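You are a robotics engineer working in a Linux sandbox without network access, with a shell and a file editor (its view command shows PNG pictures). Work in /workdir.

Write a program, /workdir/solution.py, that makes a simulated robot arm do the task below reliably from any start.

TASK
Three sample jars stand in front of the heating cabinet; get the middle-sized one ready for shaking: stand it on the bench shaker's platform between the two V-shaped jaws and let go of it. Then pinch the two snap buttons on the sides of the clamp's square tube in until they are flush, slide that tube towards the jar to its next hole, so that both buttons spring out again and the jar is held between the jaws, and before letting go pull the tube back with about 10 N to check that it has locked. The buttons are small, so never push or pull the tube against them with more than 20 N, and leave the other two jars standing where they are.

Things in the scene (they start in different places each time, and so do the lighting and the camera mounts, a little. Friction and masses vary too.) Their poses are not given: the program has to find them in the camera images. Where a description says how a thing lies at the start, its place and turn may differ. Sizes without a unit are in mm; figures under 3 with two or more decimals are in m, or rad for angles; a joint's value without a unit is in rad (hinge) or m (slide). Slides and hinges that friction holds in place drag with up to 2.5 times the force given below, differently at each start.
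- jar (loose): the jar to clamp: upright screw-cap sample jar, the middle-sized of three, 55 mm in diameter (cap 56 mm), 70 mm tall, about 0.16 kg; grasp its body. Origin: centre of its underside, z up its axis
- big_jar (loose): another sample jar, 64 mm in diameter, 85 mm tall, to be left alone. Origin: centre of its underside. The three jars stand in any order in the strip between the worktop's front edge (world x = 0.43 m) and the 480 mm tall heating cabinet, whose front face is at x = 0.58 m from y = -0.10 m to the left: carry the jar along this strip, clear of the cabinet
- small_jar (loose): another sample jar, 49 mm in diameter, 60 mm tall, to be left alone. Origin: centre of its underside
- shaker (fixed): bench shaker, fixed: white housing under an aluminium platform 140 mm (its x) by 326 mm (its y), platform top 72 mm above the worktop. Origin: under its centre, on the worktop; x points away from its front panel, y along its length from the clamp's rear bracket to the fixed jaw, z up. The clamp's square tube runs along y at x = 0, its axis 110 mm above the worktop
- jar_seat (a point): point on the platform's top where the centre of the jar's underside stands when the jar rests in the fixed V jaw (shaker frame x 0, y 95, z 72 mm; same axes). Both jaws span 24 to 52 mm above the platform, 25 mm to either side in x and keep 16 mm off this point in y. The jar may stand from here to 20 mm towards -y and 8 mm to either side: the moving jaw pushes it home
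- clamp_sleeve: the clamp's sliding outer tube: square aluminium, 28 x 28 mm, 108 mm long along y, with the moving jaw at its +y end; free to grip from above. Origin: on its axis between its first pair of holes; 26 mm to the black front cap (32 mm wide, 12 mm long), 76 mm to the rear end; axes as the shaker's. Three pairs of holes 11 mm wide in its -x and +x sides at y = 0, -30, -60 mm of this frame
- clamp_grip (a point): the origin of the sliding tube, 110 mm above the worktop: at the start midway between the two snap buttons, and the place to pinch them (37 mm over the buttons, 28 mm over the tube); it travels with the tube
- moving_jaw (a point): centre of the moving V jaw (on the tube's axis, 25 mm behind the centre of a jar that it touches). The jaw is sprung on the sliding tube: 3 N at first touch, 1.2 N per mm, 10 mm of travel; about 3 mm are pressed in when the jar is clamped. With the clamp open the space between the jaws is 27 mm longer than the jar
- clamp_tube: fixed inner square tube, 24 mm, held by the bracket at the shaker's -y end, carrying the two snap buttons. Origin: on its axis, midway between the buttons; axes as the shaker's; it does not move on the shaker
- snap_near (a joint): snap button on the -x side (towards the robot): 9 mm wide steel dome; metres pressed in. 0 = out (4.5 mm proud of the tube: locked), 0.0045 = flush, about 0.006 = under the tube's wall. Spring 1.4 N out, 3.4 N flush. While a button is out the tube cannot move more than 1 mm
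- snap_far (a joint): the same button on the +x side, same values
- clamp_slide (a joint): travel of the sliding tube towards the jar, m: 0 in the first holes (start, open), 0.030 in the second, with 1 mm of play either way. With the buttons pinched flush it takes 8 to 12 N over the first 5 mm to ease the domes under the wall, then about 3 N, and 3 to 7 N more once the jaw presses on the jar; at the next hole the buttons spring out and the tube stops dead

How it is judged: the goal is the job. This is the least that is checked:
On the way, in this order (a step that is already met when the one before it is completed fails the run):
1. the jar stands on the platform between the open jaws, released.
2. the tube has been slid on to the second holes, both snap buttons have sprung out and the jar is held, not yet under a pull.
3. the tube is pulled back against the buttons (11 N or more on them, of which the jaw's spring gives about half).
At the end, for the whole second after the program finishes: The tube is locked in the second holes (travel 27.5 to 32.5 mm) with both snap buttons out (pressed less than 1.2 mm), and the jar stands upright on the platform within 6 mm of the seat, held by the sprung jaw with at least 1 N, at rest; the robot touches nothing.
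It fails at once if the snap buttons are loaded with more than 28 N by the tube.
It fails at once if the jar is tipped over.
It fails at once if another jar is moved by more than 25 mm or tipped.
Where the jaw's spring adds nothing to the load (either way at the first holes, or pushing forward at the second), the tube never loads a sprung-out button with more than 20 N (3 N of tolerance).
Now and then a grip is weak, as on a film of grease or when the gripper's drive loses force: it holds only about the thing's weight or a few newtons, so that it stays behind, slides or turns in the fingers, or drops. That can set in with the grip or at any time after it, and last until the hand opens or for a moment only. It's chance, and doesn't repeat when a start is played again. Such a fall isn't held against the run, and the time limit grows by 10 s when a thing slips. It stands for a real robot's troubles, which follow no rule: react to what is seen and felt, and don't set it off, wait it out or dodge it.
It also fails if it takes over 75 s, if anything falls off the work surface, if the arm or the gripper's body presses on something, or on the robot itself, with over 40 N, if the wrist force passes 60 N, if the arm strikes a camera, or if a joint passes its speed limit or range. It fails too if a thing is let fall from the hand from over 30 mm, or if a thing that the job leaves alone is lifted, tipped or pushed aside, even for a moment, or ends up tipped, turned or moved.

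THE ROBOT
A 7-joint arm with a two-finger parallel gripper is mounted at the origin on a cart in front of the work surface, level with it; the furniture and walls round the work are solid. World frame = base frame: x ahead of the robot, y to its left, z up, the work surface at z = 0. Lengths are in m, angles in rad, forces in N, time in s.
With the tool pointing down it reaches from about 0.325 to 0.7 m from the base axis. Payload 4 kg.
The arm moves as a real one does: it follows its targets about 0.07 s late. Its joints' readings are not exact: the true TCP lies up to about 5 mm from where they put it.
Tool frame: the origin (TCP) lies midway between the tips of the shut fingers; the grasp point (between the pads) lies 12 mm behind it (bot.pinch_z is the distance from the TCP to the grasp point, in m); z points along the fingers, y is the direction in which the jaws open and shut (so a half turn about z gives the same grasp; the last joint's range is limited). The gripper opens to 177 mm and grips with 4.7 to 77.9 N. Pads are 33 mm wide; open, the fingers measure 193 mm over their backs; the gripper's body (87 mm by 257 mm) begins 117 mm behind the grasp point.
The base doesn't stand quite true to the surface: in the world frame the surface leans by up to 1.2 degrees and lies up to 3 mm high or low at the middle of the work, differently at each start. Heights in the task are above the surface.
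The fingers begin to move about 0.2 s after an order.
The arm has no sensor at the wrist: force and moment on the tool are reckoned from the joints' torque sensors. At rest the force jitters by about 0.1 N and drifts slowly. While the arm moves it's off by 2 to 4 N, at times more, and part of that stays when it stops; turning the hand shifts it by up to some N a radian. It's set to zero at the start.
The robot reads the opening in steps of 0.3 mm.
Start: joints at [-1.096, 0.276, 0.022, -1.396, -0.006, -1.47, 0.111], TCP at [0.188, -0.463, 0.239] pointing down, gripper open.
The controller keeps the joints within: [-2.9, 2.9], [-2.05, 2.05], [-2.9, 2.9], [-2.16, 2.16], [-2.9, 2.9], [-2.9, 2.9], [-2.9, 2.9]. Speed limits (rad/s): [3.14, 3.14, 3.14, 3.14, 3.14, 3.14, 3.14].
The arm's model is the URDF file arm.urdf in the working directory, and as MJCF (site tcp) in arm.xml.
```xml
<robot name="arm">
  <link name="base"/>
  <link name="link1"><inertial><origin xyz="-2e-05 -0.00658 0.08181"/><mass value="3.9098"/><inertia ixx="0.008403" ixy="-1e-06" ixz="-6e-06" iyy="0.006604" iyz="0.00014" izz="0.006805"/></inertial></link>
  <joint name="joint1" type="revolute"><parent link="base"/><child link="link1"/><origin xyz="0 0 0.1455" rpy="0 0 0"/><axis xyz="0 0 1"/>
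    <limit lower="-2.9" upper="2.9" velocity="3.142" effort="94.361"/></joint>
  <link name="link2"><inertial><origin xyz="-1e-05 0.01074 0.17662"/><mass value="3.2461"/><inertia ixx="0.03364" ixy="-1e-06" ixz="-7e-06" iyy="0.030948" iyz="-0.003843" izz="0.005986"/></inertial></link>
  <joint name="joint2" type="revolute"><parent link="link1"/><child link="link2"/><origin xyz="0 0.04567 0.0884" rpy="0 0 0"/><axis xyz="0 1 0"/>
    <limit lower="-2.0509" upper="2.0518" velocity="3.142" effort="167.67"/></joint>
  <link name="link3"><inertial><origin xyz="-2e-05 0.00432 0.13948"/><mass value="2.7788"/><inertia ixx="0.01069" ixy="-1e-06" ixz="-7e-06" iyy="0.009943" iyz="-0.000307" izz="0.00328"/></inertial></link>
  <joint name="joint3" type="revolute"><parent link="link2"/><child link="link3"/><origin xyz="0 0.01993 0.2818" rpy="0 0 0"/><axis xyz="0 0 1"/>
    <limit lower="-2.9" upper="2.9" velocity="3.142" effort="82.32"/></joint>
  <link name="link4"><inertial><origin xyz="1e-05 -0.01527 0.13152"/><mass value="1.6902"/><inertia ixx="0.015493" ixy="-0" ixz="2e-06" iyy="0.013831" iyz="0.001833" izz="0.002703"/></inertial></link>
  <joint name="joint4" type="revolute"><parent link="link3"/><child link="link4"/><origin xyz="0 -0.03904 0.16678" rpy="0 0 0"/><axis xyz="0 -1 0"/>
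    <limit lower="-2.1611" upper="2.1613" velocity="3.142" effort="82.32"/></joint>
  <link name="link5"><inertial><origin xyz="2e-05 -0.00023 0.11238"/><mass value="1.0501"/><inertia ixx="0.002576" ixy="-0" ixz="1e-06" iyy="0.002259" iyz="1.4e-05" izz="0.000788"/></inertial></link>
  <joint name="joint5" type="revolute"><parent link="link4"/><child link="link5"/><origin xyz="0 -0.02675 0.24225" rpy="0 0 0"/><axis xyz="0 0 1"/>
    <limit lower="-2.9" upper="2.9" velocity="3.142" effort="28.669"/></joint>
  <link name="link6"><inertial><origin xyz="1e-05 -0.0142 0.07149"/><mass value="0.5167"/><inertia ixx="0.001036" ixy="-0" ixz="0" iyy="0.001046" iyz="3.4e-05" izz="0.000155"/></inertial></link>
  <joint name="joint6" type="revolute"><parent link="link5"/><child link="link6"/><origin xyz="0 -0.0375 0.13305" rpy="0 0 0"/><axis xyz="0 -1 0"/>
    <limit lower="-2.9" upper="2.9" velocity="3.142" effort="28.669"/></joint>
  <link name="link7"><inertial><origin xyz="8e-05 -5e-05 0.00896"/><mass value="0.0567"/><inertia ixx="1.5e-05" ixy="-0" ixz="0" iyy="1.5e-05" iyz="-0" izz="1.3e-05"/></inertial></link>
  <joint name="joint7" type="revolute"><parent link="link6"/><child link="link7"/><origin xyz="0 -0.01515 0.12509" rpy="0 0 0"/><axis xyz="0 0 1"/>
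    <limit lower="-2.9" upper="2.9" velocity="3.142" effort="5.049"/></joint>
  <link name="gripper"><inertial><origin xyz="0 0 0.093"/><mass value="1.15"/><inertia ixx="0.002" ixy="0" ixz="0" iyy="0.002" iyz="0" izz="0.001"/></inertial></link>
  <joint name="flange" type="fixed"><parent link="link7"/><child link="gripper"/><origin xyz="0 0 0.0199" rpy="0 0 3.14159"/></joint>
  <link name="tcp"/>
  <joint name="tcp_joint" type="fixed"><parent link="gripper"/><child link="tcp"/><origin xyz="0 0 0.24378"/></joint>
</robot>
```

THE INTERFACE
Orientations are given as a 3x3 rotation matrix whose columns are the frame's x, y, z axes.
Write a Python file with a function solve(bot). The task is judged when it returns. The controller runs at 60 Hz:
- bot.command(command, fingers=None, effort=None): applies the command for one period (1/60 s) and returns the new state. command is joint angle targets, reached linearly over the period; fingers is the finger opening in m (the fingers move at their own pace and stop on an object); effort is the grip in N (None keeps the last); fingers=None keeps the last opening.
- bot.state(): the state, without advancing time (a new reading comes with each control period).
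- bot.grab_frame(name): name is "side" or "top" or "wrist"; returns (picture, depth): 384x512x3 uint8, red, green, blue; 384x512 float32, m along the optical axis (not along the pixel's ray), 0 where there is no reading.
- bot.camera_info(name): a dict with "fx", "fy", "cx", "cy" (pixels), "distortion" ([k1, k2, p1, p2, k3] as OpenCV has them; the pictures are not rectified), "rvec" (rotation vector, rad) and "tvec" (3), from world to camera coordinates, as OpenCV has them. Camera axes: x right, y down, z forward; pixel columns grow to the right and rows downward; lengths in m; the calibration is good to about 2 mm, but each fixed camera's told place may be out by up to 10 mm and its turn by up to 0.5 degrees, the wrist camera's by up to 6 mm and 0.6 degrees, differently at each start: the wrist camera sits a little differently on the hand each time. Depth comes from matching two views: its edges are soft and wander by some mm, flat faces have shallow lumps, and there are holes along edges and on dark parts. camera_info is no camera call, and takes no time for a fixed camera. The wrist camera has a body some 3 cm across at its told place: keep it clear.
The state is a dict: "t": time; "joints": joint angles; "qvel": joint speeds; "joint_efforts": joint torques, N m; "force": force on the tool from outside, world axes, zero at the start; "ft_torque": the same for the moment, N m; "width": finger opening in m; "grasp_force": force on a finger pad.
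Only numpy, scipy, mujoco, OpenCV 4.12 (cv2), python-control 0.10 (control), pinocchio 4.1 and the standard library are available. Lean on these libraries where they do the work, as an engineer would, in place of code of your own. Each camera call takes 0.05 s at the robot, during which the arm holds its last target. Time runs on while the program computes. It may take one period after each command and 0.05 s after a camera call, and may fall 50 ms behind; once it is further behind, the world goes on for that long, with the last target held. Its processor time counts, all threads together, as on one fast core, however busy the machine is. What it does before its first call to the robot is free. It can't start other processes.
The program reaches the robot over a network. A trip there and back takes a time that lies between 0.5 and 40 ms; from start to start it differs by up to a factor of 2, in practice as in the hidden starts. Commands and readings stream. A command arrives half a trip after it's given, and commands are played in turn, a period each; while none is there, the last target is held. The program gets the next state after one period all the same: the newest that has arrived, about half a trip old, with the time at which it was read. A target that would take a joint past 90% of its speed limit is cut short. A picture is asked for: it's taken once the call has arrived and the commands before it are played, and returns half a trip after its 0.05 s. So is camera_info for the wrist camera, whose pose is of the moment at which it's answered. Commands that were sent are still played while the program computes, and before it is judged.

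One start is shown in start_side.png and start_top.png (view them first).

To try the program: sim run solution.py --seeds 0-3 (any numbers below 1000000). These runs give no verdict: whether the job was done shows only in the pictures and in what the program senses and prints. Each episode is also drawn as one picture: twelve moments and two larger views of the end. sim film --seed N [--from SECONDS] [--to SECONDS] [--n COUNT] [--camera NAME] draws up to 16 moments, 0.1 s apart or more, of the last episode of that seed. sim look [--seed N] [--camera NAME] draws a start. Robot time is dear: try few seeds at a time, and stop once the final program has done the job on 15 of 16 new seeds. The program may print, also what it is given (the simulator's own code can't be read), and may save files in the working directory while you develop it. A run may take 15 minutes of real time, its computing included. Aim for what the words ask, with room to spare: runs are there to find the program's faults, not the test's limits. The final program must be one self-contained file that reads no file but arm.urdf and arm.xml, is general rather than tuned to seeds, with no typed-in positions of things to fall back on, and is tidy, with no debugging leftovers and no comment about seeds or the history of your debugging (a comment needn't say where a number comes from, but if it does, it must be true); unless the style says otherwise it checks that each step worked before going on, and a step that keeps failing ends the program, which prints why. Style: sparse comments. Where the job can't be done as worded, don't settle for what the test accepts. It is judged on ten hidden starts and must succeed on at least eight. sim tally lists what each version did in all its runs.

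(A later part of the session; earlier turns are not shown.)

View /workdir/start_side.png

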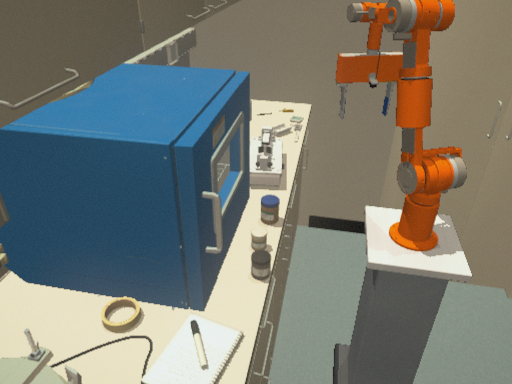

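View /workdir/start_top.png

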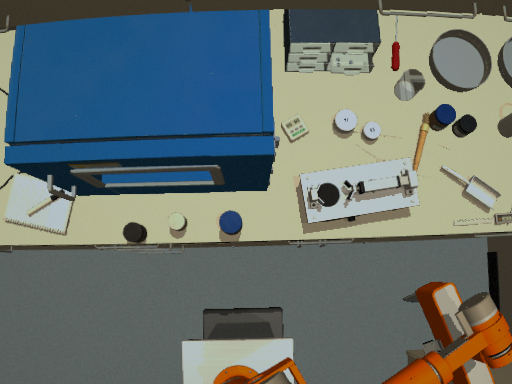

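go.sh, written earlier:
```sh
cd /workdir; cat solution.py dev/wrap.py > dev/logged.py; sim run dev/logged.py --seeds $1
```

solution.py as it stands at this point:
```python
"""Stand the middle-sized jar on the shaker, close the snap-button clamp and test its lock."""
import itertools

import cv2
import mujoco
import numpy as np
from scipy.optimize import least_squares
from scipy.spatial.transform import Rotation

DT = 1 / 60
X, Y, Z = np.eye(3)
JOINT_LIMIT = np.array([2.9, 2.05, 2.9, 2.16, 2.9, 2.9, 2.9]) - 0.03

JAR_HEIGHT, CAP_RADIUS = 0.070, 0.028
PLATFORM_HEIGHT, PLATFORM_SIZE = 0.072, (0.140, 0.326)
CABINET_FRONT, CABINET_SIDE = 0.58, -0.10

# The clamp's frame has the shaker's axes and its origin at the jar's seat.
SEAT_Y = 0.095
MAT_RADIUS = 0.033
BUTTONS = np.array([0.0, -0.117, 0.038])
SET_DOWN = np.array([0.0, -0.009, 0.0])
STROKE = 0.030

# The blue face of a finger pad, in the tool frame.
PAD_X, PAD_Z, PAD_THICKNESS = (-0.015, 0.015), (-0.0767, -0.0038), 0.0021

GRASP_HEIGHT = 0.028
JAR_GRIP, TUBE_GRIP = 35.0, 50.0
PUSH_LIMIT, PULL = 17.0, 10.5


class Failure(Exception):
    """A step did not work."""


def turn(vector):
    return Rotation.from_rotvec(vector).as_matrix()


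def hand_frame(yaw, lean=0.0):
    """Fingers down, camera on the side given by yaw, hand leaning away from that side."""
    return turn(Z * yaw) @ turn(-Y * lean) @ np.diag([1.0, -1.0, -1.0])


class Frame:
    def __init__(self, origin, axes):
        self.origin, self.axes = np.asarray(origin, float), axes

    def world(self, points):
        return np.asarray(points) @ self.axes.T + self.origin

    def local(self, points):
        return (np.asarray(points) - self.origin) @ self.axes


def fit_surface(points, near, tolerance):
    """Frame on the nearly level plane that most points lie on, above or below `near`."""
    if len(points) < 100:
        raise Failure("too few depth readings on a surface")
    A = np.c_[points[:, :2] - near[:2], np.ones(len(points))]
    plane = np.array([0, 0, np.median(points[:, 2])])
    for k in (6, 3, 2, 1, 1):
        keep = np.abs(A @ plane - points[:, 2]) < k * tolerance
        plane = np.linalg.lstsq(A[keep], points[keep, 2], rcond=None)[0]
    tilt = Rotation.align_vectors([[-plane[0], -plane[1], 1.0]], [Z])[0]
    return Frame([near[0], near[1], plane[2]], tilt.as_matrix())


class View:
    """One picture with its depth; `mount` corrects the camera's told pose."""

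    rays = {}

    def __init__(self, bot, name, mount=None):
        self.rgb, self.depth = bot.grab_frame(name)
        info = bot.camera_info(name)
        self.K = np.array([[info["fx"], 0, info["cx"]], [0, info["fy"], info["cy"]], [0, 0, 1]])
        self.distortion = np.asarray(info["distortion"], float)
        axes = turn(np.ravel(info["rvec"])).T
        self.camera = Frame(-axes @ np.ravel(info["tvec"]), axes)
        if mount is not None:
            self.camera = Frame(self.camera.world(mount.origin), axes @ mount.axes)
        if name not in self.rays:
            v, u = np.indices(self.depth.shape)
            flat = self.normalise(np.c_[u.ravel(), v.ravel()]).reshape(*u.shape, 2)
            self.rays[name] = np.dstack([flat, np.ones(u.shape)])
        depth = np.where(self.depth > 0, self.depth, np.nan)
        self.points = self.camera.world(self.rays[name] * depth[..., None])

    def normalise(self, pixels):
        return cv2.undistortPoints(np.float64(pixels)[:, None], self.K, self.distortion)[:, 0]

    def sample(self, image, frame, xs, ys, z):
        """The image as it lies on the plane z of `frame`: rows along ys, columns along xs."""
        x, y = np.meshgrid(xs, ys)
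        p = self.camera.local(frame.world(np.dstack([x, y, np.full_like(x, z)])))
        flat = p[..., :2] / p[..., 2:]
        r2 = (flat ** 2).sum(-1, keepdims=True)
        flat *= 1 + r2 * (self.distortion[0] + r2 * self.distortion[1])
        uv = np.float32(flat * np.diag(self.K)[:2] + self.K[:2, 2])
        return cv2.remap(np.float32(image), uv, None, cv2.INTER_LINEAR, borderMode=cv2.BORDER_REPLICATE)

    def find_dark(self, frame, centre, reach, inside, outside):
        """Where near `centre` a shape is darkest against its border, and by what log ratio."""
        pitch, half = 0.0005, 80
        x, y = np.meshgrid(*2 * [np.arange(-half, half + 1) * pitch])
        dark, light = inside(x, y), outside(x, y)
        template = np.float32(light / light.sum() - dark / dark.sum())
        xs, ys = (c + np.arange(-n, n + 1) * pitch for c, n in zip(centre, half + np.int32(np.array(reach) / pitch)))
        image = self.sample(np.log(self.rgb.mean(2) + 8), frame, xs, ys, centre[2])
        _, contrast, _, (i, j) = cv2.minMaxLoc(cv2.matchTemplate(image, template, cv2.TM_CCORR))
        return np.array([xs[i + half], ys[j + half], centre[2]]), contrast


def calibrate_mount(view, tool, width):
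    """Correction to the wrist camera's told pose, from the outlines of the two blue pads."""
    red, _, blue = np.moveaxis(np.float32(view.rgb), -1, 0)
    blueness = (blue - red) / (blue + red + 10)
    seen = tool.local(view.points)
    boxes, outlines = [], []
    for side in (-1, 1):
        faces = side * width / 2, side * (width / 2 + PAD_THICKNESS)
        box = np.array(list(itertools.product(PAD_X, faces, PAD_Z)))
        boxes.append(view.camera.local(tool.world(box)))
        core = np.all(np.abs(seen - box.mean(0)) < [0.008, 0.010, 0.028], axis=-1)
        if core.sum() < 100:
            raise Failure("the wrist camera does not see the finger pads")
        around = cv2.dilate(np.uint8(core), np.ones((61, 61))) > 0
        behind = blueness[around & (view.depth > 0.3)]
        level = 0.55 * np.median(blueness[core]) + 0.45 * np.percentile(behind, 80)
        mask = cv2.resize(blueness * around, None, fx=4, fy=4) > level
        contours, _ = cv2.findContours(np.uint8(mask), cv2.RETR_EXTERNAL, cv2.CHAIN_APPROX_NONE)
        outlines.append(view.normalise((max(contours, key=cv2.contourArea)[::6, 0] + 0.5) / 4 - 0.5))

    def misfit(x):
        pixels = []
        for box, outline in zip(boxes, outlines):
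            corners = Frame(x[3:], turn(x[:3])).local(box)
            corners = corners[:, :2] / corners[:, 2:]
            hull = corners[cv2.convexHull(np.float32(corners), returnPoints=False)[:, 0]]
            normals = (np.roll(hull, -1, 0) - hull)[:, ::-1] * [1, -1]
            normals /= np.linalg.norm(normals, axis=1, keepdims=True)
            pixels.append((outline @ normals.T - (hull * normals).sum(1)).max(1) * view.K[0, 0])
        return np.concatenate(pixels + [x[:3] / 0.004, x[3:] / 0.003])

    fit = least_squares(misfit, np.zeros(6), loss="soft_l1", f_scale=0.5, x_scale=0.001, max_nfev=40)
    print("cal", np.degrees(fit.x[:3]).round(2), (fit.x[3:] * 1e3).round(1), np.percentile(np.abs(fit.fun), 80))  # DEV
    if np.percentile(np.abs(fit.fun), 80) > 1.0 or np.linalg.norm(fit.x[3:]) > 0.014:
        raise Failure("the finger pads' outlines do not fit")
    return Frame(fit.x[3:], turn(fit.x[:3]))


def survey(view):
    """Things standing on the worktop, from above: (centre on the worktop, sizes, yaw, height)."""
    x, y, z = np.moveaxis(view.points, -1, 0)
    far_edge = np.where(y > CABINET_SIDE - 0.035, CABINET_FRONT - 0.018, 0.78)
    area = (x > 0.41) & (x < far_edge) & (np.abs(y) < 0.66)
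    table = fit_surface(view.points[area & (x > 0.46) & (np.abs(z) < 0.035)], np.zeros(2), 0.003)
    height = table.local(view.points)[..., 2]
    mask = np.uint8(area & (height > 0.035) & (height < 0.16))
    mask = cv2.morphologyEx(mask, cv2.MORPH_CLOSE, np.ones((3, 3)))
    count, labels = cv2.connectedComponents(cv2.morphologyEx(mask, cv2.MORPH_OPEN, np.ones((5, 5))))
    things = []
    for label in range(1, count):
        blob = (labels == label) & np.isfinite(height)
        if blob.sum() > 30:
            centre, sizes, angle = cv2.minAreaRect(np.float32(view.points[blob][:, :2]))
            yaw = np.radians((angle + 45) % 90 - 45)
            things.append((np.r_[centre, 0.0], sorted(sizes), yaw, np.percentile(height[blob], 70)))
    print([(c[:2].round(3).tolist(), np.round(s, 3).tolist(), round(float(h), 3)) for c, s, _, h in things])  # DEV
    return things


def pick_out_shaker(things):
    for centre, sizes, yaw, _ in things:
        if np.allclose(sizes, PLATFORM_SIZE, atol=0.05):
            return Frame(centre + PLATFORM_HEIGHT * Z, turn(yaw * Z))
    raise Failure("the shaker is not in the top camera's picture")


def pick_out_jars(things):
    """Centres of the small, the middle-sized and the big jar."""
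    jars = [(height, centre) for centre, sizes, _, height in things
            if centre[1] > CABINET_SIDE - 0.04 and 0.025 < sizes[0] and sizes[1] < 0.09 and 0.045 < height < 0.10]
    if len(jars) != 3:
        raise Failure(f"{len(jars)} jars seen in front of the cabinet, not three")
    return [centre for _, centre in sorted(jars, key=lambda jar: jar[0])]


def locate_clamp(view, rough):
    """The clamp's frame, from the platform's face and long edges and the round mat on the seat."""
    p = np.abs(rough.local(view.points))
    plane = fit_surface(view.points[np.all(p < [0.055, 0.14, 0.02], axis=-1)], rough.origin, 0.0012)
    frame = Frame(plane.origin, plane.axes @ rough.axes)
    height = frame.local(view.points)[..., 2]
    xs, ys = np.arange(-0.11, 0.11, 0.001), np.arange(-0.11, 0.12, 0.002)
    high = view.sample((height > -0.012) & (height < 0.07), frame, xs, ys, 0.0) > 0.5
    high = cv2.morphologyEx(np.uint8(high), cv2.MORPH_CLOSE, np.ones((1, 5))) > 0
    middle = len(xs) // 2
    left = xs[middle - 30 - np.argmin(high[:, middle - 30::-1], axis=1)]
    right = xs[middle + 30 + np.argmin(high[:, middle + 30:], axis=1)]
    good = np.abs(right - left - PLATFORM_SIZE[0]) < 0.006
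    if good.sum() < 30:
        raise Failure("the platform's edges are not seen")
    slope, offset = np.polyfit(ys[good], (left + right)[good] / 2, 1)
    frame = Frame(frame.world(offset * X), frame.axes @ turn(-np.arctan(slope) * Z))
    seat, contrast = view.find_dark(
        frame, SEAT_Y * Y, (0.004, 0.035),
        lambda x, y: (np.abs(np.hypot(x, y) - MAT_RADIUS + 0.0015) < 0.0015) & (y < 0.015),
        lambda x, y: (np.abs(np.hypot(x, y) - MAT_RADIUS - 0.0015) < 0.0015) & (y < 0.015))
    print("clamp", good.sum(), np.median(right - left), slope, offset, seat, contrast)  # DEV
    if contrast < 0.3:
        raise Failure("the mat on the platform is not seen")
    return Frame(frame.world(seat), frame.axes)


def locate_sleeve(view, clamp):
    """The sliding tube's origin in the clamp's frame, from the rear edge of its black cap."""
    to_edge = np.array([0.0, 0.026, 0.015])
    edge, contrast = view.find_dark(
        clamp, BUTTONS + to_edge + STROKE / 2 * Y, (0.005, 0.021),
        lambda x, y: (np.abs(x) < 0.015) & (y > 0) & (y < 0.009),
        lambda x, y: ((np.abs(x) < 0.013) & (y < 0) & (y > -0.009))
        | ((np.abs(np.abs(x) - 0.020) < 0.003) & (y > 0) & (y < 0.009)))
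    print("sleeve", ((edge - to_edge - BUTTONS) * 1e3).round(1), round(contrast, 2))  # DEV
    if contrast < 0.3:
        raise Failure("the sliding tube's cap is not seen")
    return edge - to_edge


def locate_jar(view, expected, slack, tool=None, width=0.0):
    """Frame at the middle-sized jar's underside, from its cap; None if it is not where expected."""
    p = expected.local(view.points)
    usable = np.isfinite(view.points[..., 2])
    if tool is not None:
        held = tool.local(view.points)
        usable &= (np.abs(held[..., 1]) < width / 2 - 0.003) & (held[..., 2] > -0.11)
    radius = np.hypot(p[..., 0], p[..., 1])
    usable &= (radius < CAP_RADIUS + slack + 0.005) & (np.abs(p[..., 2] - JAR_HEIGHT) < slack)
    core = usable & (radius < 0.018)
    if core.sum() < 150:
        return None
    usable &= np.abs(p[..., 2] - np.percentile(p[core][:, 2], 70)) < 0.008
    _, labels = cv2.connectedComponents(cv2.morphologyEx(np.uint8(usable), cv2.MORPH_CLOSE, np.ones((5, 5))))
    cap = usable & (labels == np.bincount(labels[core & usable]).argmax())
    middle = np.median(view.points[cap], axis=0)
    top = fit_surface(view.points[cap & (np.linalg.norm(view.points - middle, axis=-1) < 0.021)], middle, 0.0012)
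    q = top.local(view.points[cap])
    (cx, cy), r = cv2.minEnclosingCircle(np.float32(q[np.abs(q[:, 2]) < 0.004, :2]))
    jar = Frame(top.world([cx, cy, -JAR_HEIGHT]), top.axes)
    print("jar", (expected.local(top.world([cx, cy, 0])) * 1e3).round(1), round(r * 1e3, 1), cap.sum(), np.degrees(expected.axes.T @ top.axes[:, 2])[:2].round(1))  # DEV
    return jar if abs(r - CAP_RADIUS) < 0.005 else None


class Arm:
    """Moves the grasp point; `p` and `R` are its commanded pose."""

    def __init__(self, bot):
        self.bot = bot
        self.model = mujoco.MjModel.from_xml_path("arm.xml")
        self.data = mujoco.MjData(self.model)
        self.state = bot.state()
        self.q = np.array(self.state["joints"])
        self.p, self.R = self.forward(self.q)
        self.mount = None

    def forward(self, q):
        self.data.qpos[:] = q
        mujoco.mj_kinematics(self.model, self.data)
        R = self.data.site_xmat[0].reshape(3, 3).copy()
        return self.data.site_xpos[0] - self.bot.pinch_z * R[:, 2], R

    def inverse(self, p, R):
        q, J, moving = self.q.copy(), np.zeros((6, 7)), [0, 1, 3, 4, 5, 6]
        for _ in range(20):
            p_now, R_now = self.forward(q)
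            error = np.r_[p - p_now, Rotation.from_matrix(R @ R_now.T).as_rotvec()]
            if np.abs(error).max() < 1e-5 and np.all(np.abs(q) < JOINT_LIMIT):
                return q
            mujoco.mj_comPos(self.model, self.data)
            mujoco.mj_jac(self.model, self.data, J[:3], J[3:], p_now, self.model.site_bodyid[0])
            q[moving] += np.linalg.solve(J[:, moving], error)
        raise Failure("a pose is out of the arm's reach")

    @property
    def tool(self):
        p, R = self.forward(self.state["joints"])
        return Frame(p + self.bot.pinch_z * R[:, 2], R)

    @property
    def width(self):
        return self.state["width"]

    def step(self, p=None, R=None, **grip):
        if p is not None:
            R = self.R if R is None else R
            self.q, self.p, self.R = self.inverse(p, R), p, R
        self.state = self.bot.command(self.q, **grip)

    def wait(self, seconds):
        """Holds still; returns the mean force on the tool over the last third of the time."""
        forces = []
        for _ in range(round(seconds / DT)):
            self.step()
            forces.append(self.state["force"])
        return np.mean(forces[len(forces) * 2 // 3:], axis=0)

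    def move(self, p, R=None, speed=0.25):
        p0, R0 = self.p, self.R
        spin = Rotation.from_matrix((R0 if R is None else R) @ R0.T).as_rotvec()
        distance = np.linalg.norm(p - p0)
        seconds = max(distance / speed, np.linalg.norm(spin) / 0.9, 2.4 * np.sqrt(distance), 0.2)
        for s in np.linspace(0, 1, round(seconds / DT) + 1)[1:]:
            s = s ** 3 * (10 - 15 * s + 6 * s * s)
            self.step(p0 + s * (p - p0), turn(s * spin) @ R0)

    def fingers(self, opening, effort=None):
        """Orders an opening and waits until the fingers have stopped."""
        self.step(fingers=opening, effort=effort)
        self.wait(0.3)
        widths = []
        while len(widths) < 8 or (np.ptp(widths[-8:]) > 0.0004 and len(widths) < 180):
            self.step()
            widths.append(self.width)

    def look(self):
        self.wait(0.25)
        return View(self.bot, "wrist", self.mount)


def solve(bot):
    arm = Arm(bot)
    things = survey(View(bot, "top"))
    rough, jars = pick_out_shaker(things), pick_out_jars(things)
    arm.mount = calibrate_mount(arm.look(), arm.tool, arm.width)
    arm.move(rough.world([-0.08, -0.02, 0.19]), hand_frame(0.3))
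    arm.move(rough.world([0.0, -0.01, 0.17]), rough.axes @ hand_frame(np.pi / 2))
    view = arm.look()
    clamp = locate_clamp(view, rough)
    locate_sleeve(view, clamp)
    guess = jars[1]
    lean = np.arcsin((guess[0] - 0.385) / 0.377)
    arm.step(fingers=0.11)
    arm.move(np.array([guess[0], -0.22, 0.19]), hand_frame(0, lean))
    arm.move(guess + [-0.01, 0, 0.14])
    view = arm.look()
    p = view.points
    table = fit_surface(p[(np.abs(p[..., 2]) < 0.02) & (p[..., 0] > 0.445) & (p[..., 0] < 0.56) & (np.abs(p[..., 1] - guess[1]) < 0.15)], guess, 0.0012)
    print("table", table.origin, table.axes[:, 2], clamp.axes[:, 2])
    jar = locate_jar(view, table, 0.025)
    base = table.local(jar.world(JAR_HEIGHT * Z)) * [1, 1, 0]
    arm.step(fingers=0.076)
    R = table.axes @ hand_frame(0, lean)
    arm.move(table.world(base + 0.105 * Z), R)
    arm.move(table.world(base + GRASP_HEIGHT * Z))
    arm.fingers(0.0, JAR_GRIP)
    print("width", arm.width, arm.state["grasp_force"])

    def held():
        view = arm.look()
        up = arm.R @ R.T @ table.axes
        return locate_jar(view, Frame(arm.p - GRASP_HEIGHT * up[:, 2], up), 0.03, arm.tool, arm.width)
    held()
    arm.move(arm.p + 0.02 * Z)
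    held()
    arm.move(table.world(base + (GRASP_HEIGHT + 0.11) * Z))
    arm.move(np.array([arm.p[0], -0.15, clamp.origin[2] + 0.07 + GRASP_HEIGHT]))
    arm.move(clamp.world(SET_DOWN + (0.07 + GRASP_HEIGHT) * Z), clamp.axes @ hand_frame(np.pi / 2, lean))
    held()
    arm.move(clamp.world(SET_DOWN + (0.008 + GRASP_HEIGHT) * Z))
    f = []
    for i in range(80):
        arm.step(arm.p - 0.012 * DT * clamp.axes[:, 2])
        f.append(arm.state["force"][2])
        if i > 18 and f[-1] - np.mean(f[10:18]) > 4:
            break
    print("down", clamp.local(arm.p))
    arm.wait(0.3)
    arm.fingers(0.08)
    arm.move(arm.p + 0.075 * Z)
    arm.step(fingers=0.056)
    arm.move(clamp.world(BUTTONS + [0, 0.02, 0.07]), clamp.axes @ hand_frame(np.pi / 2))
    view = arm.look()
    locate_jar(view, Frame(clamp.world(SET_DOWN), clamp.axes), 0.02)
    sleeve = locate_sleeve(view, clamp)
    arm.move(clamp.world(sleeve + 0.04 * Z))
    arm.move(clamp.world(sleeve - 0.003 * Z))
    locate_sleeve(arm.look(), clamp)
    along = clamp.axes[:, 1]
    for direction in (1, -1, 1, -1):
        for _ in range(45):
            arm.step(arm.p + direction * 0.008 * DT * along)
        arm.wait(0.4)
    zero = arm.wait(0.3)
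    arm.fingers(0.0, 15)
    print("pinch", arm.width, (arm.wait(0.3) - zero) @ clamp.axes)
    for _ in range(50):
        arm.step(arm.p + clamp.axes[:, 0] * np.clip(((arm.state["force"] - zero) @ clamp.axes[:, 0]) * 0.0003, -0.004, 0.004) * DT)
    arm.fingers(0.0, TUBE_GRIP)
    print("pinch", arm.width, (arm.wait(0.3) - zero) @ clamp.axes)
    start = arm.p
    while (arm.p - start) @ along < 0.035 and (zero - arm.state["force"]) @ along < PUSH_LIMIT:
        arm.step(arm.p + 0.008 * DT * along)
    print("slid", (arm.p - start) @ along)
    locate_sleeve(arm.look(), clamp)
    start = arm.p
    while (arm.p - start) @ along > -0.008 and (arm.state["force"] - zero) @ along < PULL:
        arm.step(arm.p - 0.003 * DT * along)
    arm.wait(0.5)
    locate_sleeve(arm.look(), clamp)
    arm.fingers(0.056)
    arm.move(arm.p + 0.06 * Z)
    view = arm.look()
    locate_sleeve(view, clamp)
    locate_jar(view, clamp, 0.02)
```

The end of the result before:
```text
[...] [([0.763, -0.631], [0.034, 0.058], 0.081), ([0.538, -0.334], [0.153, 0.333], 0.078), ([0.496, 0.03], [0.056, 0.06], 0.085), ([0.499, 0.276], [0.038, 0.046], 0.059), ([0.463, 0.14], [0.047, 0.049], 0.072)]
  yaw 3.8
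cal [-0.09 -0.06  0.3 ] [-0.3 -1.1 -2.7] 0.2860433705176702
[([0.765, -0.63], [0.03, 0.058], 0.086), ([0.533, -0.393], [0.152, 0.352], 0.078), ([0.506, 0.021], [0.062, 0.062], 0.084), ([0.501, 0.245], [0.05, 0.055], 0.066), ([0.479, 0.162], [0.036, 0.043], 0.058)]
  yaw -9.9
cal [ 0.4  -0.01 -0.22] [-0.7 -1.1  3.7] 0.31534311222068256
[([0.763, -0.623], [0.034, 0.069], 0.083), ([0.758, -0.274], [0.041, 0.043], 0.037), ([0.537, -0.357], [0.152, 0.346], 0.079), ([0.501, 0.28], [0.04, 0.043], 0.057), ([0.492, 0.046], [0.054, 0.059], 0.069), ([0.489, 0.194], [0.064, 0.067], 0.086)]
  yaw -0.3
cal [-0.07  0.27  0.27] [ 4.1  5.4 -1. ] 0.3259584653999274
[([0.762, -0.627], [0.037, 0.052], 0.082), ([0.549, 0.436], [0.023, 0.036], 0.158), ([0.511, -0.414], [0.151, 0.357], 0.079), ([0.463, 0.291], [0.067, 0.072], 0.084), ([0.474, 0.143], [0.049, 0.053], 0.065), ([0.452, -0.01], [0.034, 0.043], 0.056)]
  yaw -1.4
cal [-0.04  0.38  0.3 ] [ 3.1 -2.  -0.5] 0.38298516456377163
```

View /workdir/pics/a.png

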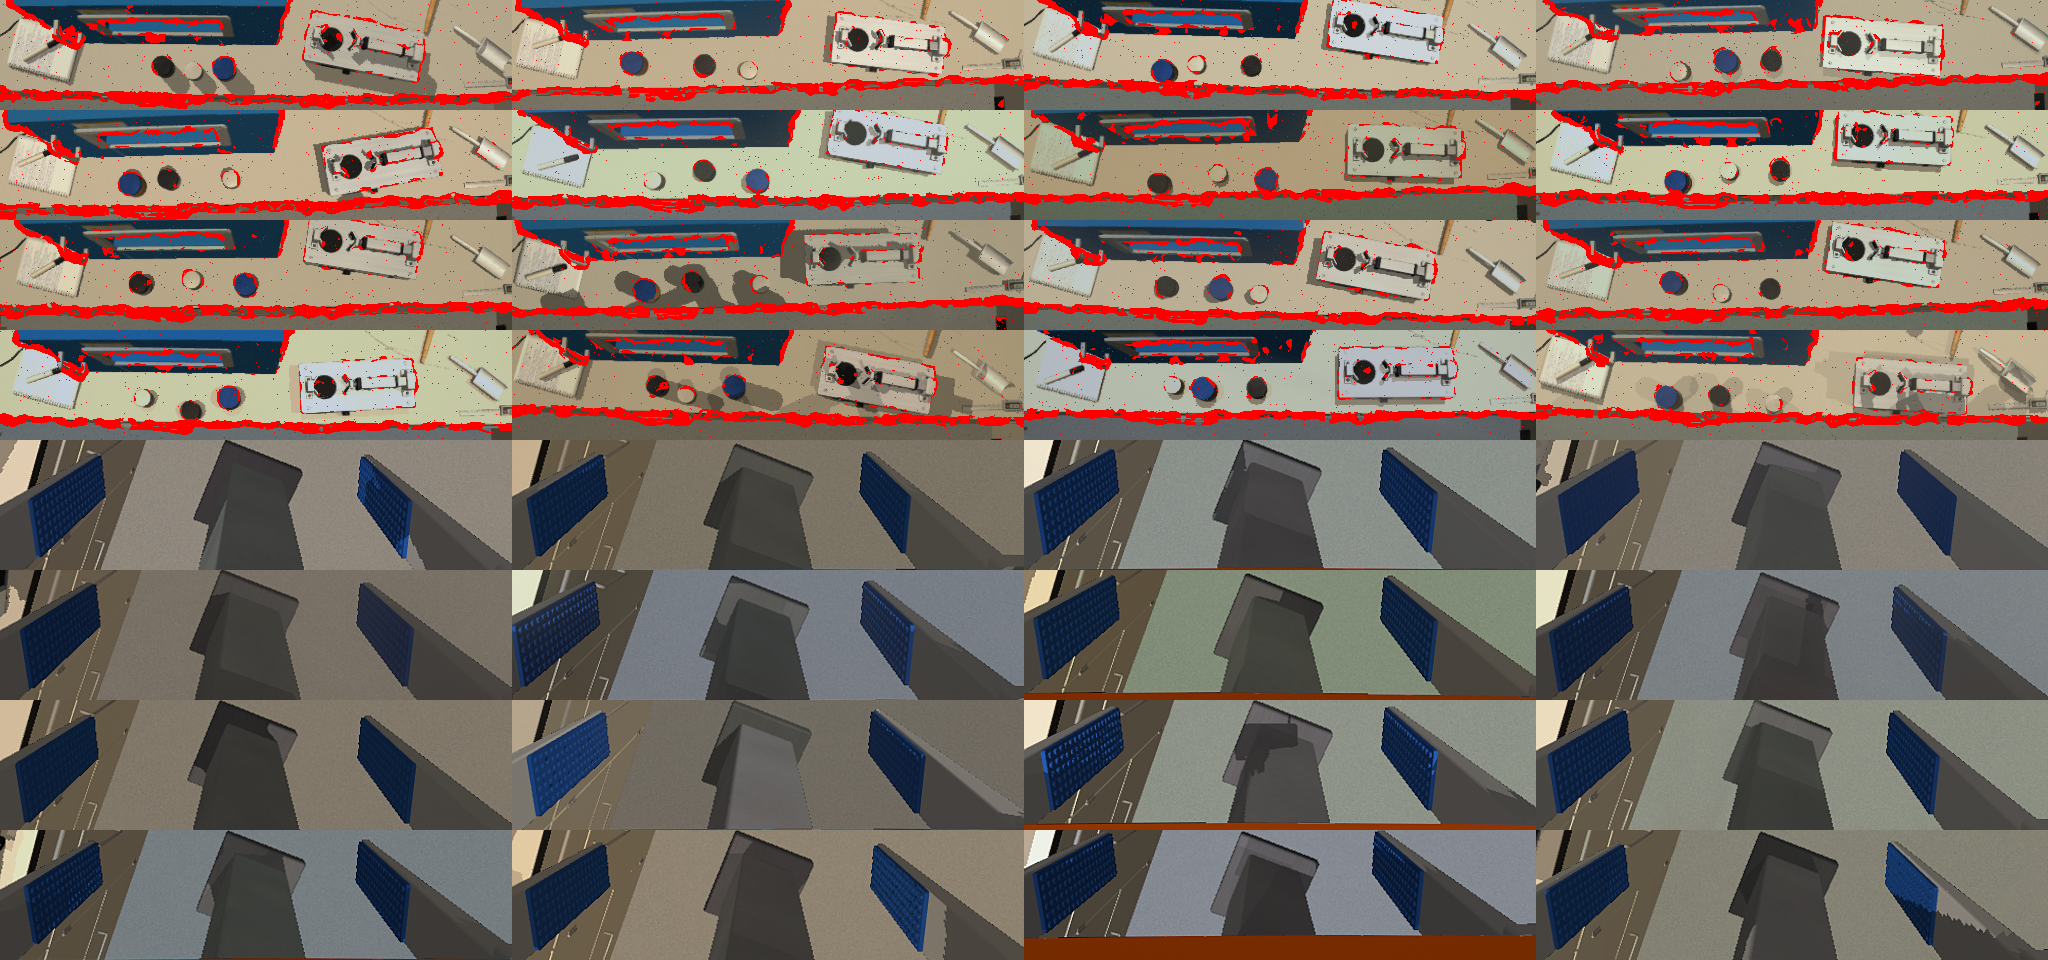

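```bash
cd /workdir; python - <<'E'
s=open('solution.py').read()
head=s[:s.index('def locate_jar(')]
head=head.replace('BUTTONS = np.array([0.0, -0.117, 0.038])','BUTTONS = np.array([0.0, -0.119, 0.038])')
head=head.replace('''GRASP_HEIGHT = 0.028
JAR_GRIP, TUBE_GRIP = 35.0, 50.0
PUSH_LIMIT, PULL = 17.0, 10.5
''','''GRASP_HEIGHT = 0.028
CARRY_HEIGHT = 0.075  # of the jar's underside over the platform
PINCH = np.array([0.0, 0.003, -0.003])  # from the tube's origin, away from the second holes
JAR_GRIP, TUBE_GRIP = 35.0, 50.0
EASE_FORCE, STOP_FORCE, PULL_FORCE = 18.0, 15.0, 11.5
TRIES = 4
''')
head=head.replace('STROKE = 0.030\n','STROKE, TUBE_WIDTH = 0.030, 0.028\n')
head=head.replace('''    """A step did not work."""
''','''    """A step did not work."""


class Slip(Failure):
    """A grip did not hold."""


def retry(what, step):
    for _ in range(TRIES):
        try:
            return step()
        except Failure as error:
            print(f"{what}: {error}")
    raise Failure(f"{what} failed {TRIES} times")
''')
head=head.replace('''class Frame:
''','''def lean_for(x):
    """Lean that keeps the hand off the cabinet's door without folding the elbow to its limit."""
    return np.arcsin(np.clip((x - 0.385) / 0.377, 0.17, 0.45))


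def tilt(frame, reference):
    return np.degrees(np.arccos(min(1.0, frame.axes[:, 2] @ reference.axes[:, 2])))


def rotation_between(a, b):
    return Rotation.align_vectors([b], [a])[0].as_matrix()


class Frame:
''')
head=head.replace('''        return (np.asarray(points) - self.origin) @ self.axes
''','''        return (np.asarray(points) - self.origin) @ self.axes

    def shifted(self, offset):
        return Frame(self.world(offset), self.axes)
''')
head=head.replace('''    tilt = Rotation.align_vectors([[-plane[0], -plane[1], 1.0]], [Z])[0]
    return Frame([near[0], near[1], plane[2]], tilt.as_matrix())''','''    return Frame([near[0], near[1], plane[2]], rotation_between(Z, [-plane[0], -plane[1], 1.0]))''')
head=head.replace("return Frame(frame.world(seat), frame.axes)","return frame.shifted(seat)")
tail='''def locate_table(view, near):
    x, y, z = np.moveaxis(view.points, -1, 0)
    patch = (np.abs(z) < 0.02) & (x > 0.445) & (x < CABINET_FRONT - 0.02) & (np.abs(y - near[1]) < 0.15)
    return fit_surface(view.points[patch], near, 0.0012)


def locate_jar(view, expected, slack, visible=True):
    """Frame at the middle-sized jar's underside, from its cap, within `slack` of the expected height."""
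    jar = expected
    for band in (slack, 0.008):
        p = jar.local(view.points) - JAR_HEIGHT * Z
        radius = np.hypot(p[..., 0], p[..., 1])
        cap = visible & (radius < 2 * CAP_RADIUS) & (np.abs(p[..., 2]) < band)
        core = cap & (radius < 0.018)
        if core.sum() < 150:
            raise Failure("the jar is not where it should be")
        cap &= np.abs(p[..., 2] - np.percentile(p[core][:, 2], 70)) < 0.008
        _, labels = cv2.connectedComponents(cv2.morphologyEx(np.uint8(cap), cv2.MORPH_CLOSE, np.ones((5, 5))))
        points = view.points[cap & (labels == np.bincount(labels[core & cap]).argmax())]
        middle = np.median(points, axis=0)
        top = fit_surface(points[np.linalg.norm(points - middle, axis=1) < 0.021], middle, 0.0012)
        p = top.local(points)
        centre, size = cv2.minEnclosingCircle(np.float32(p[np.abs(p[:, 2]) < 0.004, :2]))
        jar = top.shifted([*centre, -JAR_HEIGHT])
    print("jar", (expected.local(top.world([*centre, 0])) * 1e3).round(1), round(size * 1e3, 1), len(points), tilt(jar, expected).round(1))  # DEV
    if abs(size - CAP_RADIUS) > 0.005:
        raise Failure("what is seen is not the jar's cap")
    # The cap's place is measured better than its slope.
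    axes = expected.axes if tilt(jar, expected) < 2.5 else jar.axes
    return Frame(jar.world(JAR_HEIGHT * Z) - JAR_HEIGHT * axes[:, 2], axes)


'''
arm=s[s.index('class Arm:'):s.index('def solve(bot)')]
arm=arm.replace('''        self.mount = None
''','''        self.mount = None
        self.grip = None
''')
arm=arm.replace('''        self.state = self.bot.command(self.q, **grip)
''','''        self.state = self.bot.command(self.q, **grip)
        if self.grip is not None:
            width, effort = self.grip
            if abs(self.width - width) > 0.0015 or self.state["grasp_force"] < 0.4 * effort:
                self.grip = None
                print("gave way", self.state["t"], self.width, self.state["grasp_force"])  # DEV
                raise Slip("the grip gave way")
''')
arm=arm.replace('''    def look(self):
''','''    def grasp(self, width, tolerance, effort):
        """Closes on a thing of this width; from then on a grip that gives way raises Slip."""
        self.fingers(0.0, effort)
        if abs(self.width - width) > tolerance or self.state["grasp_force"] < 0.6 * effort:
            raise Slip(f"the fingers closed to {self.width * 1e3:.1f} mm with {self.state['grasp_force']:.0f} N")
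        self.grip = self.width, effort

    def release(self, opening):
        self.grip = None
        self.fingers(opening)

    def look(self):
''')
job='''class Job:
    def __init__(self, bot):
        self.bot, self.arm = bot, Arm(bot)
        self.park = self.arm.p, self.arm.R
        self.rough = self.clamp = self.jar = self.others = None
        self.opening = 0.08

    def run(self):
        self.arm.fingers(0.15)
        retry("surveying the bench", self.survey_bench)
        retry("calibrating the wrist camera", self.calibrate)
        retry("finding the clamp", self.find_clamp)
        retry("standing the jar between the jaws", self.seat_jar)
        retry("locking the clamp", self.lock_clamp)

    def survey_bench(self):
        things = survey(View(self.bot, "top"))
        self.rough = pick_out_shaker(things)
        jars = pick_out_jars(things)
        if len(jars) != 3:
            raise Failure(f"{len(jars)} jars seen in front of the cabinet, not three")
        small, self.jar, big = jars
        self.others = np.array([small, big])

    def calibrate(self):
        arm = self.arm
        try:
            arm.mount = calibrate_mount(arm.look(), arm.tool, arm.width)
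        except Failure:
            arm.move(arm.p + 0.05 * X, turn(0.3 * Z) @ arm.R)
            raise

    def find_clamp(self):
        arm, rough = self.arm, self.rough
        if arm.p[0] < 0.4:
            arm.move(rough.world([-0.1, -0.03, 0.18]), hand_frame(0.0))
        arm.move(rough.world([0.0, -0.01, 0.17]), rough.axes @ hand_frame(np.pi / 2))
        self.clamp = locate_clamp(arm.look(), rough)

    def travel(self, p, R):
        """Moves at height, by way of a point where the hand can turn clear of the cabinet."""
        arm = self.arm
        here, there = (point[1] > CABINET_SIDE - 0.04 for point in (arm.p, p))
        if here != there:
            x, strip_R = (arm.p[0], arm.R) if here else (p[0], R)
            arm.move(np.array([x, CABINET_SIDE - 0.14, max(arm.p[2], p[2])]), strip_R)
        if there and arm.p[2] > p[2]:
            arm.move(np.array([p[0], max(p[1] - 0.02, CABINET_SIDE), arm.p[2]]), R)
        arm.move(p, R)

    def on_shaker(self, point):
        return np.all(np.abs(self.clamp.local(point) + SEAT_Y * Y)[:2] < np.array(PLATFORM_SIZE) / 2)

    def seat_jar(self):
        if self.jar is None:
            self.search()
        jar, self.jar = self.jar, None
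        if not self.on_shaker(jar):
            table = self.pick_from_strip(jar)
            self.carry(table)
        elif self.is_seated(jar):
            return
        else:
            self.pick_from_shaker(jar)
        self.set_down(self.clamp.shifted(SET_DOWN))
        if not self.is_seated(self.jar):
            raise Failure("the jar does not stand between the jaws")

    def search(self):
        """Finds the jar again after it was lost from the hand."""
        arm, clamp = self.arm, self.clamp
        arm.release(self.opening)
        arm.move(np.r_[arm.p[:2], max(arm.p[2], 0.2)])
        self.travel(clamp.world([0.0, -0.06, 0.15]), clamp.axes @ hand_frame(np.pi / 2))
        p = clamp.local(arm.look().points)
        cap = (np.abs(p[..., 2] - JAR_HEIGHT) < 0.005) & np.all(np.abs(p[..., :2]) < 0.07, axis=-1)
        if cap.sum() > 800:
            self.jar = clamp.world(np.median(p[cap], axis=0) * [1, 1, 0])
            return
        arm.move(np.array([0.3, -0.4, 0.26]), hand_frame(0.0))
        arm.wait(0.2)
        for centre in pick_out_jars(survey(View(self.bot, "top"))):
            if np.linalg.norm(self.others - centre, axis=1).min() > 0.035:
                self.jar = centre
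                return
        raise Failure("the jar is not seen standing in the strip or on the platform")

    def pick_from_strip(self, near):
        arm = self.arm
        arm.step(fingers=0.11)
        self.travel(near + [-0.01, 0.0, 0.15], hand_frame(0.0, lean_for(near[0])))
        view = arm.look()
        table = locate_table(view, near)
        jar = locate_jar(view, table, 0.02)
        offset = table.local(jar.origin)
        if abs(offset[2]) > 0.005 or tilt(jar, table) > 6:
            raise Failure("the thing found is not the middle-sized jar standing upright")
        table = table.shifted(offset * [1, 1, 0])
        self.others = self.others + 0.0
        room = np.linalg.norm(self.others - near, axis=1).min()
        self.opening = np.clip(room - 0.012, 0.068, 0.082)
        self.pick(table, table.axes @ hand_frame(0.0, lean_for(table.origin[0])))
        return table

    def pick_from_shaker(self, near):
        arm, clamp = self.arm, self.clamp
        self.opening = 0.08
        self.pick(Frame(near, clamp.axes), clamp.axes @ hand_frame(np.pi / 2, 0.25))
        arm.move(arm.p + 0.01 * Z)

    def pick(self, place, R):
        arm = self.arm
        arm.step(fingers=self.opening)
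        arm.move(place.world(0.105 * Z), R)
        arm.move(place.world(GRASP_HEIGHT * Z), speed=0.08)
        arm.wait(0.1)
        self.up_in_hand = R.T @ place.axes
        try:
            arm.grasp(0.055, 0.003, JAR_GRIP)
        except Slip:
            self.let_go(place)
            raise

    def held_jar(self):
        """The jar in the fingers, and how far (m, degrees) it has left the place where it was grasped."""
        arm = self.arm
        view = arm.look()
        tool = arm.tool
        axes = tool.axes @ self.up_in_hand
        expected = Frame(tool.world(-self.bot.pinch_z * Z) - GRASP_HEIGHT * axes[:, 2], axes)
        p = tool.local(view.points)
        between = (np.abs(p[..., 1]) < arm.width / 2 - 0.003) & (p[..., 2] > -0.11)
        jar = locate_jar(view, expected, 0.055, between)
        return jar, np.linalg.norm(jar.origin - expected.origin), tilt(jar, expected)

    def carry(self, start):
        """Takes the jar to above the seat; one that slips on the way is put down for a new grasp."""
        arm = self.arm
        above = self.clamp.world(SET_DOWN + (CARRY_HEIGHT + GRASP_HEIGHT) * Z)
        route = [arm.p + 0.015 * Z, np.r_[arm.p[:2], above[2]]]
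        if arm.p[1] > 0.0:
            route.append(np.array([arm.p[0], CABINET_SIDE + 0.05, above[2]]))
        R = self.clamp.axes @ turn(np.pi / 2 * Z) @ self.up_in_hand.T
        try:
            for point in route:
                arm.move(point, speed=0.2)
                _, shift, angle = self.held_jar()
                if shift > 0.005 or angle > 5:
                    raise Slip(f"the jar has slipped {shift * 1e3:.0f} mm and {angle:.0f} degrees")
            self.travel(above, R)
        except Slip as slip:
            if arm.width < 0.045:
                raise Slip("the jar has left the fingers") from slip
            if arm.p[1] < CABINET_SIDE:
                return self.travel(above, R)
            self.set_down(self.free_place(start))
            raise

    def free_place(self, start):
        """The spot on the strip nearest to the hand that is clear of the other jars."""
        ys = np.arange(CABINET_SIDE + 0.06, start.origin[1], 0.005)
        clear = [y for y in ys if np.abs(self.others[:, 1] - y).min() > 0.1] + [start.origin[1]]
        y = min(clear, key=lambda y: abs(y - self.arm.p[1]))
        return start.shifted((y - start.origin[1]) * Y)

    def set_down(self, place):
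        arm, up = self.arm, place.axes[:, 2]
        arm.grip = None
        jar, _, _ = self.held_jar()
        grasp_point = arm.tool.world(-self.bot.pinch_z * Z)
        righting = rotation_between(jar.axes[:, 2], up)
        target = place.origin + righting @ (grasp_point - jar.origin)
        height = max((arm.p - target) @ up, 0.007)
        arm.move(target + height * up, righting @ arm.R)
        arm.move(target + 0.007 * up, speed=0.1)
        free = arm.wait(0.25)
        while (arm.state["force"] - free) @ up < 5.0 and (arm.p - target) @ up > -0.004:
            arm.step(arm.p - 0.012 * DT * up)
        print("down", round((arm.p - target) @ up * 1e3, 1), ((arm.state["force"] - free) @ up).round(1))  # DEV
        jar, _, _ = self.held_jar()
        gap = place.local(jar.origin)[2]
        if gap > 0.003:
            arm.move(arm.p - min(gap, 0.002) * up)
        self.let_go(place)

    def let_go(self, place):
        arm = self.arm
        arm.release(self.opening)
        arm.move(np.r_[arm.p[:2], place.origin[2] + 0.11], speed=0.1)
        self.jar = place.origin

    def inspect(self):
        """A picture of the jar and the sliding tube from above, the fingers clear of both."""
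        self.arm.move(self.clamp.world(BUTTONS + [0.0, 0.025, 0.07]), self.clamp.axes @ hand_frame(np.pi / 2))
        return self.arm.look()

    def is_seated(self, near):
        clamp = self.clamp
        self.jar = None
        jar = locate_jar(self.inspect(), Frame(near, clamp.axes), 0.02)
        x, y, z = clamp.local(jar.origin)
        self.jar = clamp.world([x, y, 0.0])
        return abs(x) < 0.007 and -0.018 < y < 0.003 and abs(z) < 0.004 and tilt(jar, clamp) < 4

    def lock_clamp(self):
        arm, clamp = self.arm, self.clamp
        arm.step(fingers=0.056)
        sleeve = locate_sleeve(self.inspect(), clamp)
        arm.move(clamp.world(sleeve + PINCH + 0.04 * Z))
        arm.move(clamp.world(sleeve + PINCH), speed=0.06)
        travel = self.sleeve_travel()
        zero = arm.wait(0.3)
        try:
            arm.grasp(TUBE_WIDTH, 0.0009, TUBE_GRIP)
            self.slide(zero, travel)
            self.test_lock(zero)
        finally:
            self.unload()
            arm.release(0.056)
            arm.move(arm.p + 0.065 * clamp.axes[:, 2], speed=0.1)
        view = self.inspect()
        travel = locate_sleeve(view, clamp)[1] - BUTTONS[1]
        if abs(travel - STROKE) > 0.0035:
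            raise Failure(f"the tube has not stayed at the second holes but at {travel * 1e3:.0f} mm")
        jar = locate_jar(view, clamp, 0.02)
        if np.linalg.norm(clamp.local(jar.origin)) > 0.006 or tilt(jar, clamp) > 4:
            raise Failure("the jar is not upright on its seat")

    def sleeve_travel(self):
        return locate_sleeve(self.arm.look(), self.clamp)[1] - BUTTONS[1]

    def hand_y(self):
        return self.clamp.local(self.arm.tool.origin)[1]

    def press(self, zero, force, low, high):
        """Pushes the tube with force(hand's y), and none across it, until hand and force have settled.

        The hand leaving the span from low to high means that the grip or the lock is not holding.
        """
        arm, axes = self.arm, self.clamp.axes
        gain = np.array([0.0005, 0.003, 0.0004])
        top_speed = np.array([0.008, 0.012, 0.008])
        places, errors = [], []
        for _ in range(round(9.0 / DT)):
            y = self.hand_y()
            if not low < y < high:
                raise Slip("the fingers slide along the tube, or the tube is not stopped by the buttons")
            error = (arm.state["force"] - zero) @ axes + force(y) * Y
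            places.append(y)
            errors.append(error[1])
            if len(places) > 20 and np.ptp(places[-20:]) < 0.0003 and abs(np.mean(errors[-20:])) < 0.8:
                return
            arm.step(arm.p + axes @ np.clip(gain * error, -top_speed, top_speed) * DT)
        raise Failure("the force on the tube does not settle")

    def slide(self, zero, travel):
        holes = self.hand_y() - travel + STROKE
        self.press(zero, lambda y: EASE_FORCE if y < holes - 0.01 else STOP_FORCE, holes - 0.04, holes + 0.005)
        print("stop", self.arm.state["t"], (self.hand_y() - holes + STROKE) * 1e3)  # DEV
        self.unload()
        travel = self.sleeve_travel()
        if abs(travel - STROKE) > 0.003:
            raise Failure(f"the tube has stopped at {travel * 1e3:.0f} mm, not at the second holes")

    def test_lock(self, zero):
        y = self.hand_y()
        self.press(zero, lambda _: -PULL_FORCE, y - 0.004, y + 0.004)
        print("pull", self.arm.state["t"], (self.hand_y() - y) * 1e3, (self.arm.wait(0.3) - zero) @ self.clamp.axes)  # DEV
        self.arm.wait(0.3)

    def unload(self):
        """Brings the target back to where the yielding arm is, so that it presses on nothing."""
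        arm = self.arm
        grip, arm.grip = arm.grip, None
        arm.move(arm.tool.world(-self.bot.pinch_z * Z))
        arm.grip = grip


def solve(bot):
    try:
        Job(bot).run()
    except Failure as error:
        print(f"Stopped: {error}.")
    else:
        print("The jar is clamped and the lock held under the pull.")
'''
head=head.replace('''    """Centres of the small, the middle-sized and the big jar."""''','''    """Centres of the jars in front of the cabinet, lowest first."""''')
head=head.replace('''    if len(jars) != 3:
        raise Failure(f"{len(jars)} jars seen in front of the cabinet, not three")
''','')
head=head.replace("sizes[1] < 0.09 and","sizes[1] < 0.11 and")
open('solution.py','w').write(head+tail+arm+job.replace("        self.others = self.others + 0.0\n",""))
E
sh dev/go.sh 10-13
```

```text
seed 10: ran (33.98 s, 0.21 s of it while the program computed)
  peaks (forces smoothed over 0.04 s; joint_speed as a share of its limit): {'wrist_N': 14.92, 'joint_speed': 0.56}
  printed:
    [([0.763, -0.629], [0.039, 0.062], 0.078), ([0.536, -0.416], [0.151, 0.339], 0.08), ([0.496, 0.326], [0.06, 0.079], 0.084), ([0.492, 0.119], [0.056, 0.063], 0.068), ([0.473, -0.005], [0.043, 0.043], 0.06)]
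    cal [0.12 0.36 0.31] [ 3.1 -1.5 -3.7] 0.37941888808009283
    clamp 114 0.13900000000000012 -0.011005244932261408 0.005826875383919691 [0.  0.1 0. ] 1.520193099975586
    jar [ 1.1 -2.  70.3] 27.1 2543 0.1
    jar [-1.3  0.2 70.6] 28.0 7048 0.1
    jar [-1.4  0.5 70.5] 27.9 6735 0.0
    jar [-1.2  0.2 70.3] 27.7 6582 0.1
    jar [-1.3  0.7 70.3] 27.7 6169 0.1
    down -2.2 5.6
    jar [-1.2  0.5 70.3] 27.9 5912 0.1
    jar [ 1.6  0.6 69.8] 27.3 3560 0.3
    sleeve [-0.5  0.   0. ] 1.84
    sleeve [-1.  -0.5  0. ] 1.8
    stop 27.4583 31.055738097147707
    sleeve [-1.5 31.   0. ] 1.76
    pull 29.8583 -1.9528862212663256 [-5.11645905 11.18775726  4.09809604]
    sleeve [-0.5 29.5  0. ] 1.78
    jar [-0.2  1.  69.7] 28.2 3977 0.3
    The jar is clamped and the lock held under the pull.
    log /workdir/data/r1_1455.pkl
seed 11: ran (34.61 s, 0.22 s of it while the program computed)
  peaks (forces smoothed over 0.04 s; joint_speed as a share of its limit): {'wrist_N': 13.68, 'joint_speed': 0.53}
  printed:
    [([0.763, -0.63], [0.036, 0.058], 0.083), ([0.559, -0.349], [0.162, 0.335], 0.079), ([0.56, 0.426], [0.002, 0.052], 0.13), ([0.56, 0.38], [0.006, 0.061], 0.115), ([0.56, -0.064], [0.004, 0.048], 0.126), ([0.559, 0.12], [0.005, 0.036], 0.096), ([0.559, 0.088], [0.003, 0.026], 0.087), ([0.492, 0.22], [0.056, 0.06], 0.068), ([0.487, 0.046], [0.061, 0.062], 0.084), ([0.481, 0.128], [0.042, 0.043], 0.058)]
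    cal [ 0.19 -0.39 -0.1 ] [-0.6 -2.8 -3.2] 0.36343289007733115
    clamp 111 0.13800000000000012 0.027969041124567294 0.009018870833002691 [0.    0.107 0.   ] 1.5568760633468628
    jar [13.8  3.6 70.3] 26.8 2485 0.4
    jar [-0.6  0.6 70.6] 28.0 7384 0.1
    jar [-1.1  0.6 70.4] 27.8 7275 0.2
    jar [-0.6  1.4 70.4] 27.6 7260 0.1
    jar [-0.7  1.1 70.3] 28.1 6264 0.1
    down -1.8 5.6
    jar [-0.7  0.5 70.4] 28.0 6028 0.0
    jar [ 1.2  0.9 69.9] 27.3 3897 0.2
    sleeve [-0.5  1.   0. ] 1.79
    sleeve [-1.   0.5  0. ] 1.75
    stop 27.9167 31.300116065818813
    sleeve [-1. 31.  0.] 1.75
    pull 30.4917 -2.0482123201993607 [-1.81638007 11.10818799  2.44858677]
    sleeve [-0.5 29.5  0. ] 1.78
    jar [-0.3  0.5 69.7] 28.4 3789 0.3
    The jar is clamped and the lock held under the pull.
    log /workdir/data/r2_1457.pkl
seed 12: ran (43.88 s, 0.14 s of it while the program computed)
  peaks (forces smoothed over 0.04 s; joint_speed as a share of its limit): {'wrist_N': 2.54, 'joint_speed': 0.52}
  printed:
    [([0.771, -0.271], [0.021, 0.031], 0.038), ([0.765, -0.625], [0.031, 0.058], 0.081), ([0.596, -0.362], [0.158, 0.348], 0.08), ([0.491, 0.19], [0.043, 0.05], 0.056), ([0.487, 0.038], [0.042, 0.05], 0.069), ([0.469, 0.286], [0.06, 0.074], 0.084)]
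    cal [ 0.17  0.41 -0.  ] [-0.5  2.   3.9] 0.40377014052630944
    clamp 114 0.13900000000000012 -0.036600623709100714 0.002451482715131235 [0.     0.1065 0.    ] 1.8017699718475342
    jar [ 2.9 -7.9 70.2] 26.7 2685 0.2
    standing the jar between the jaws: a pose is out of the arm's reach
    [([0.767, -0.271], [0.022, 0.026], 0.037), ([0.766, -0.626], [0.029, 0.059], 0.08), ([0.599, -0.355], [0.155, 0.345], 0.079), ([0.492, 0.19], [0.044, 0.049], 0.057), ([0.488, 0.039], [0.046, 0.054], 0.068), ([0.47, 0.283], [0.058, 0.069], 0.085)]
    jar [ 1.7 -9.2 70.2] 26.8 2638 0.1
    standing the jar between the jaws: a pose is out of the arm's reach
    [([0.769, -0.268], [0.025, 0.027], 0.039), ([0.767, -0.627], [0.027, 0.066], 0.083), ([0.595, -0.359], [0.16, 0.346], 0.079), ([0.493, 0.188], [0.047, 0.05], 0.056), ([0.49, 0.034], [0.051, 0.058], 0.069), ([0.472, 0.281], [0.058, 0.06], 0.085)]
    jar [-0.1 -3.7 70.2] 26.9 2672 0.4
    standing the jar between the jaws: a pose is out of the arm's reach
    [([0.766, -0.266], [0.028, 0.029], 0.04), ([0.767, -0.623], [0.027, 0.054], 0.081), ([0.597, -0.356], [0.163, 0.339], 0.079), ([0.491, 0.191], [0.044, 0.047], 0.055), ([0.488, 0.037], [0.046, 0.052], 0.07), ([0.466, 0.286], [0.059, 0.07], 0.084)]
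    jar [ 2.5 -7.  70.2] 26.7 2675 0.5
    standing the jar between the jaws: a pose is out of the arm's reach
    Stopped: standing the jar between the jaws failed 4 times.
    log /workdir/data/r4_1462.pkl
seed 13: ran (33.55 s, 0.17 s of it while the program computed)
  peaks (forces smoothed over 0.04 s; joint_speed as a share of its limit): {'wrist_N': 14.26, 'joint_speed': 0.52}
  printed:
    [([0.768, -0.622], [0.026, 0.069], 0.08), ([0.757, -0.265], [0.045, 0.056], 0.04), ([0.529, -0.284], [0.153, 0.337], 0.079), ([0.496, 0.149], [0.061, 0.066], 0.084), ([0.498, 0.025], [0.05, 0.056], 0.068), ([0.469, 0.282], [0.041, 0.046], 0.057)]
    cal [-0.07 -0.15 -0.09] [-2.6 -0.2  2.6] 0.3705777234167523
    clamp 114 0.13600000000000012 0.008143198978975402 -0.0029595400945196747 [0.0005 0.0925 0.    ] 1.2660515308380127
    jar [-7.4 -1.3 69.9] 26.7 2722 0.2
    jar [-0.9  0.6 69.4] 28.0 7153 0.0
    jar [-0.9  0.4 69.3] 27.4 7275 0.1
    jar [-0.7  1.7 69.2] 27.6 7188 0.2
    jar [-1.4  0.7 69.1] 27.7 6830 0.1
    down -3.2 6.2
    jar [-1.1  0.3 69.2] 28.1 6904 0.3
    jar [ 2.3  1.5 69.1] 27.6 4253 0.3
    sleeve [-1.   1.5  0. ] 1.01
    sleeve [-2.   0.5  0. ] 1.1
    stop 27.1 31.36031832828248
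    sleeve [-1.5 30.5  0. ] 1.1
    pull 29.45 -1.5241829578745703 [-2.17464906 11.12643719  2.27667515]
    sleeve [-1.  29.5  0. ] 1.09
    jar [-0.3  0.1 68.9] 27.8 4293 0.1
    The jar is clamped and the lock held under the pull.
    log /workdir/data/r3_1463.pkl
seed 10 drawn, picture: /workdir/pics/film_26_10.png
seed 11 drawn, picture: /workdir/pics/film_26_11.png
seed 12 drawn, picture: /workdir/pics/film_26_12.png
seed 13 drawn, picture: /workdir/pics/film_26_13.png
4 run
```

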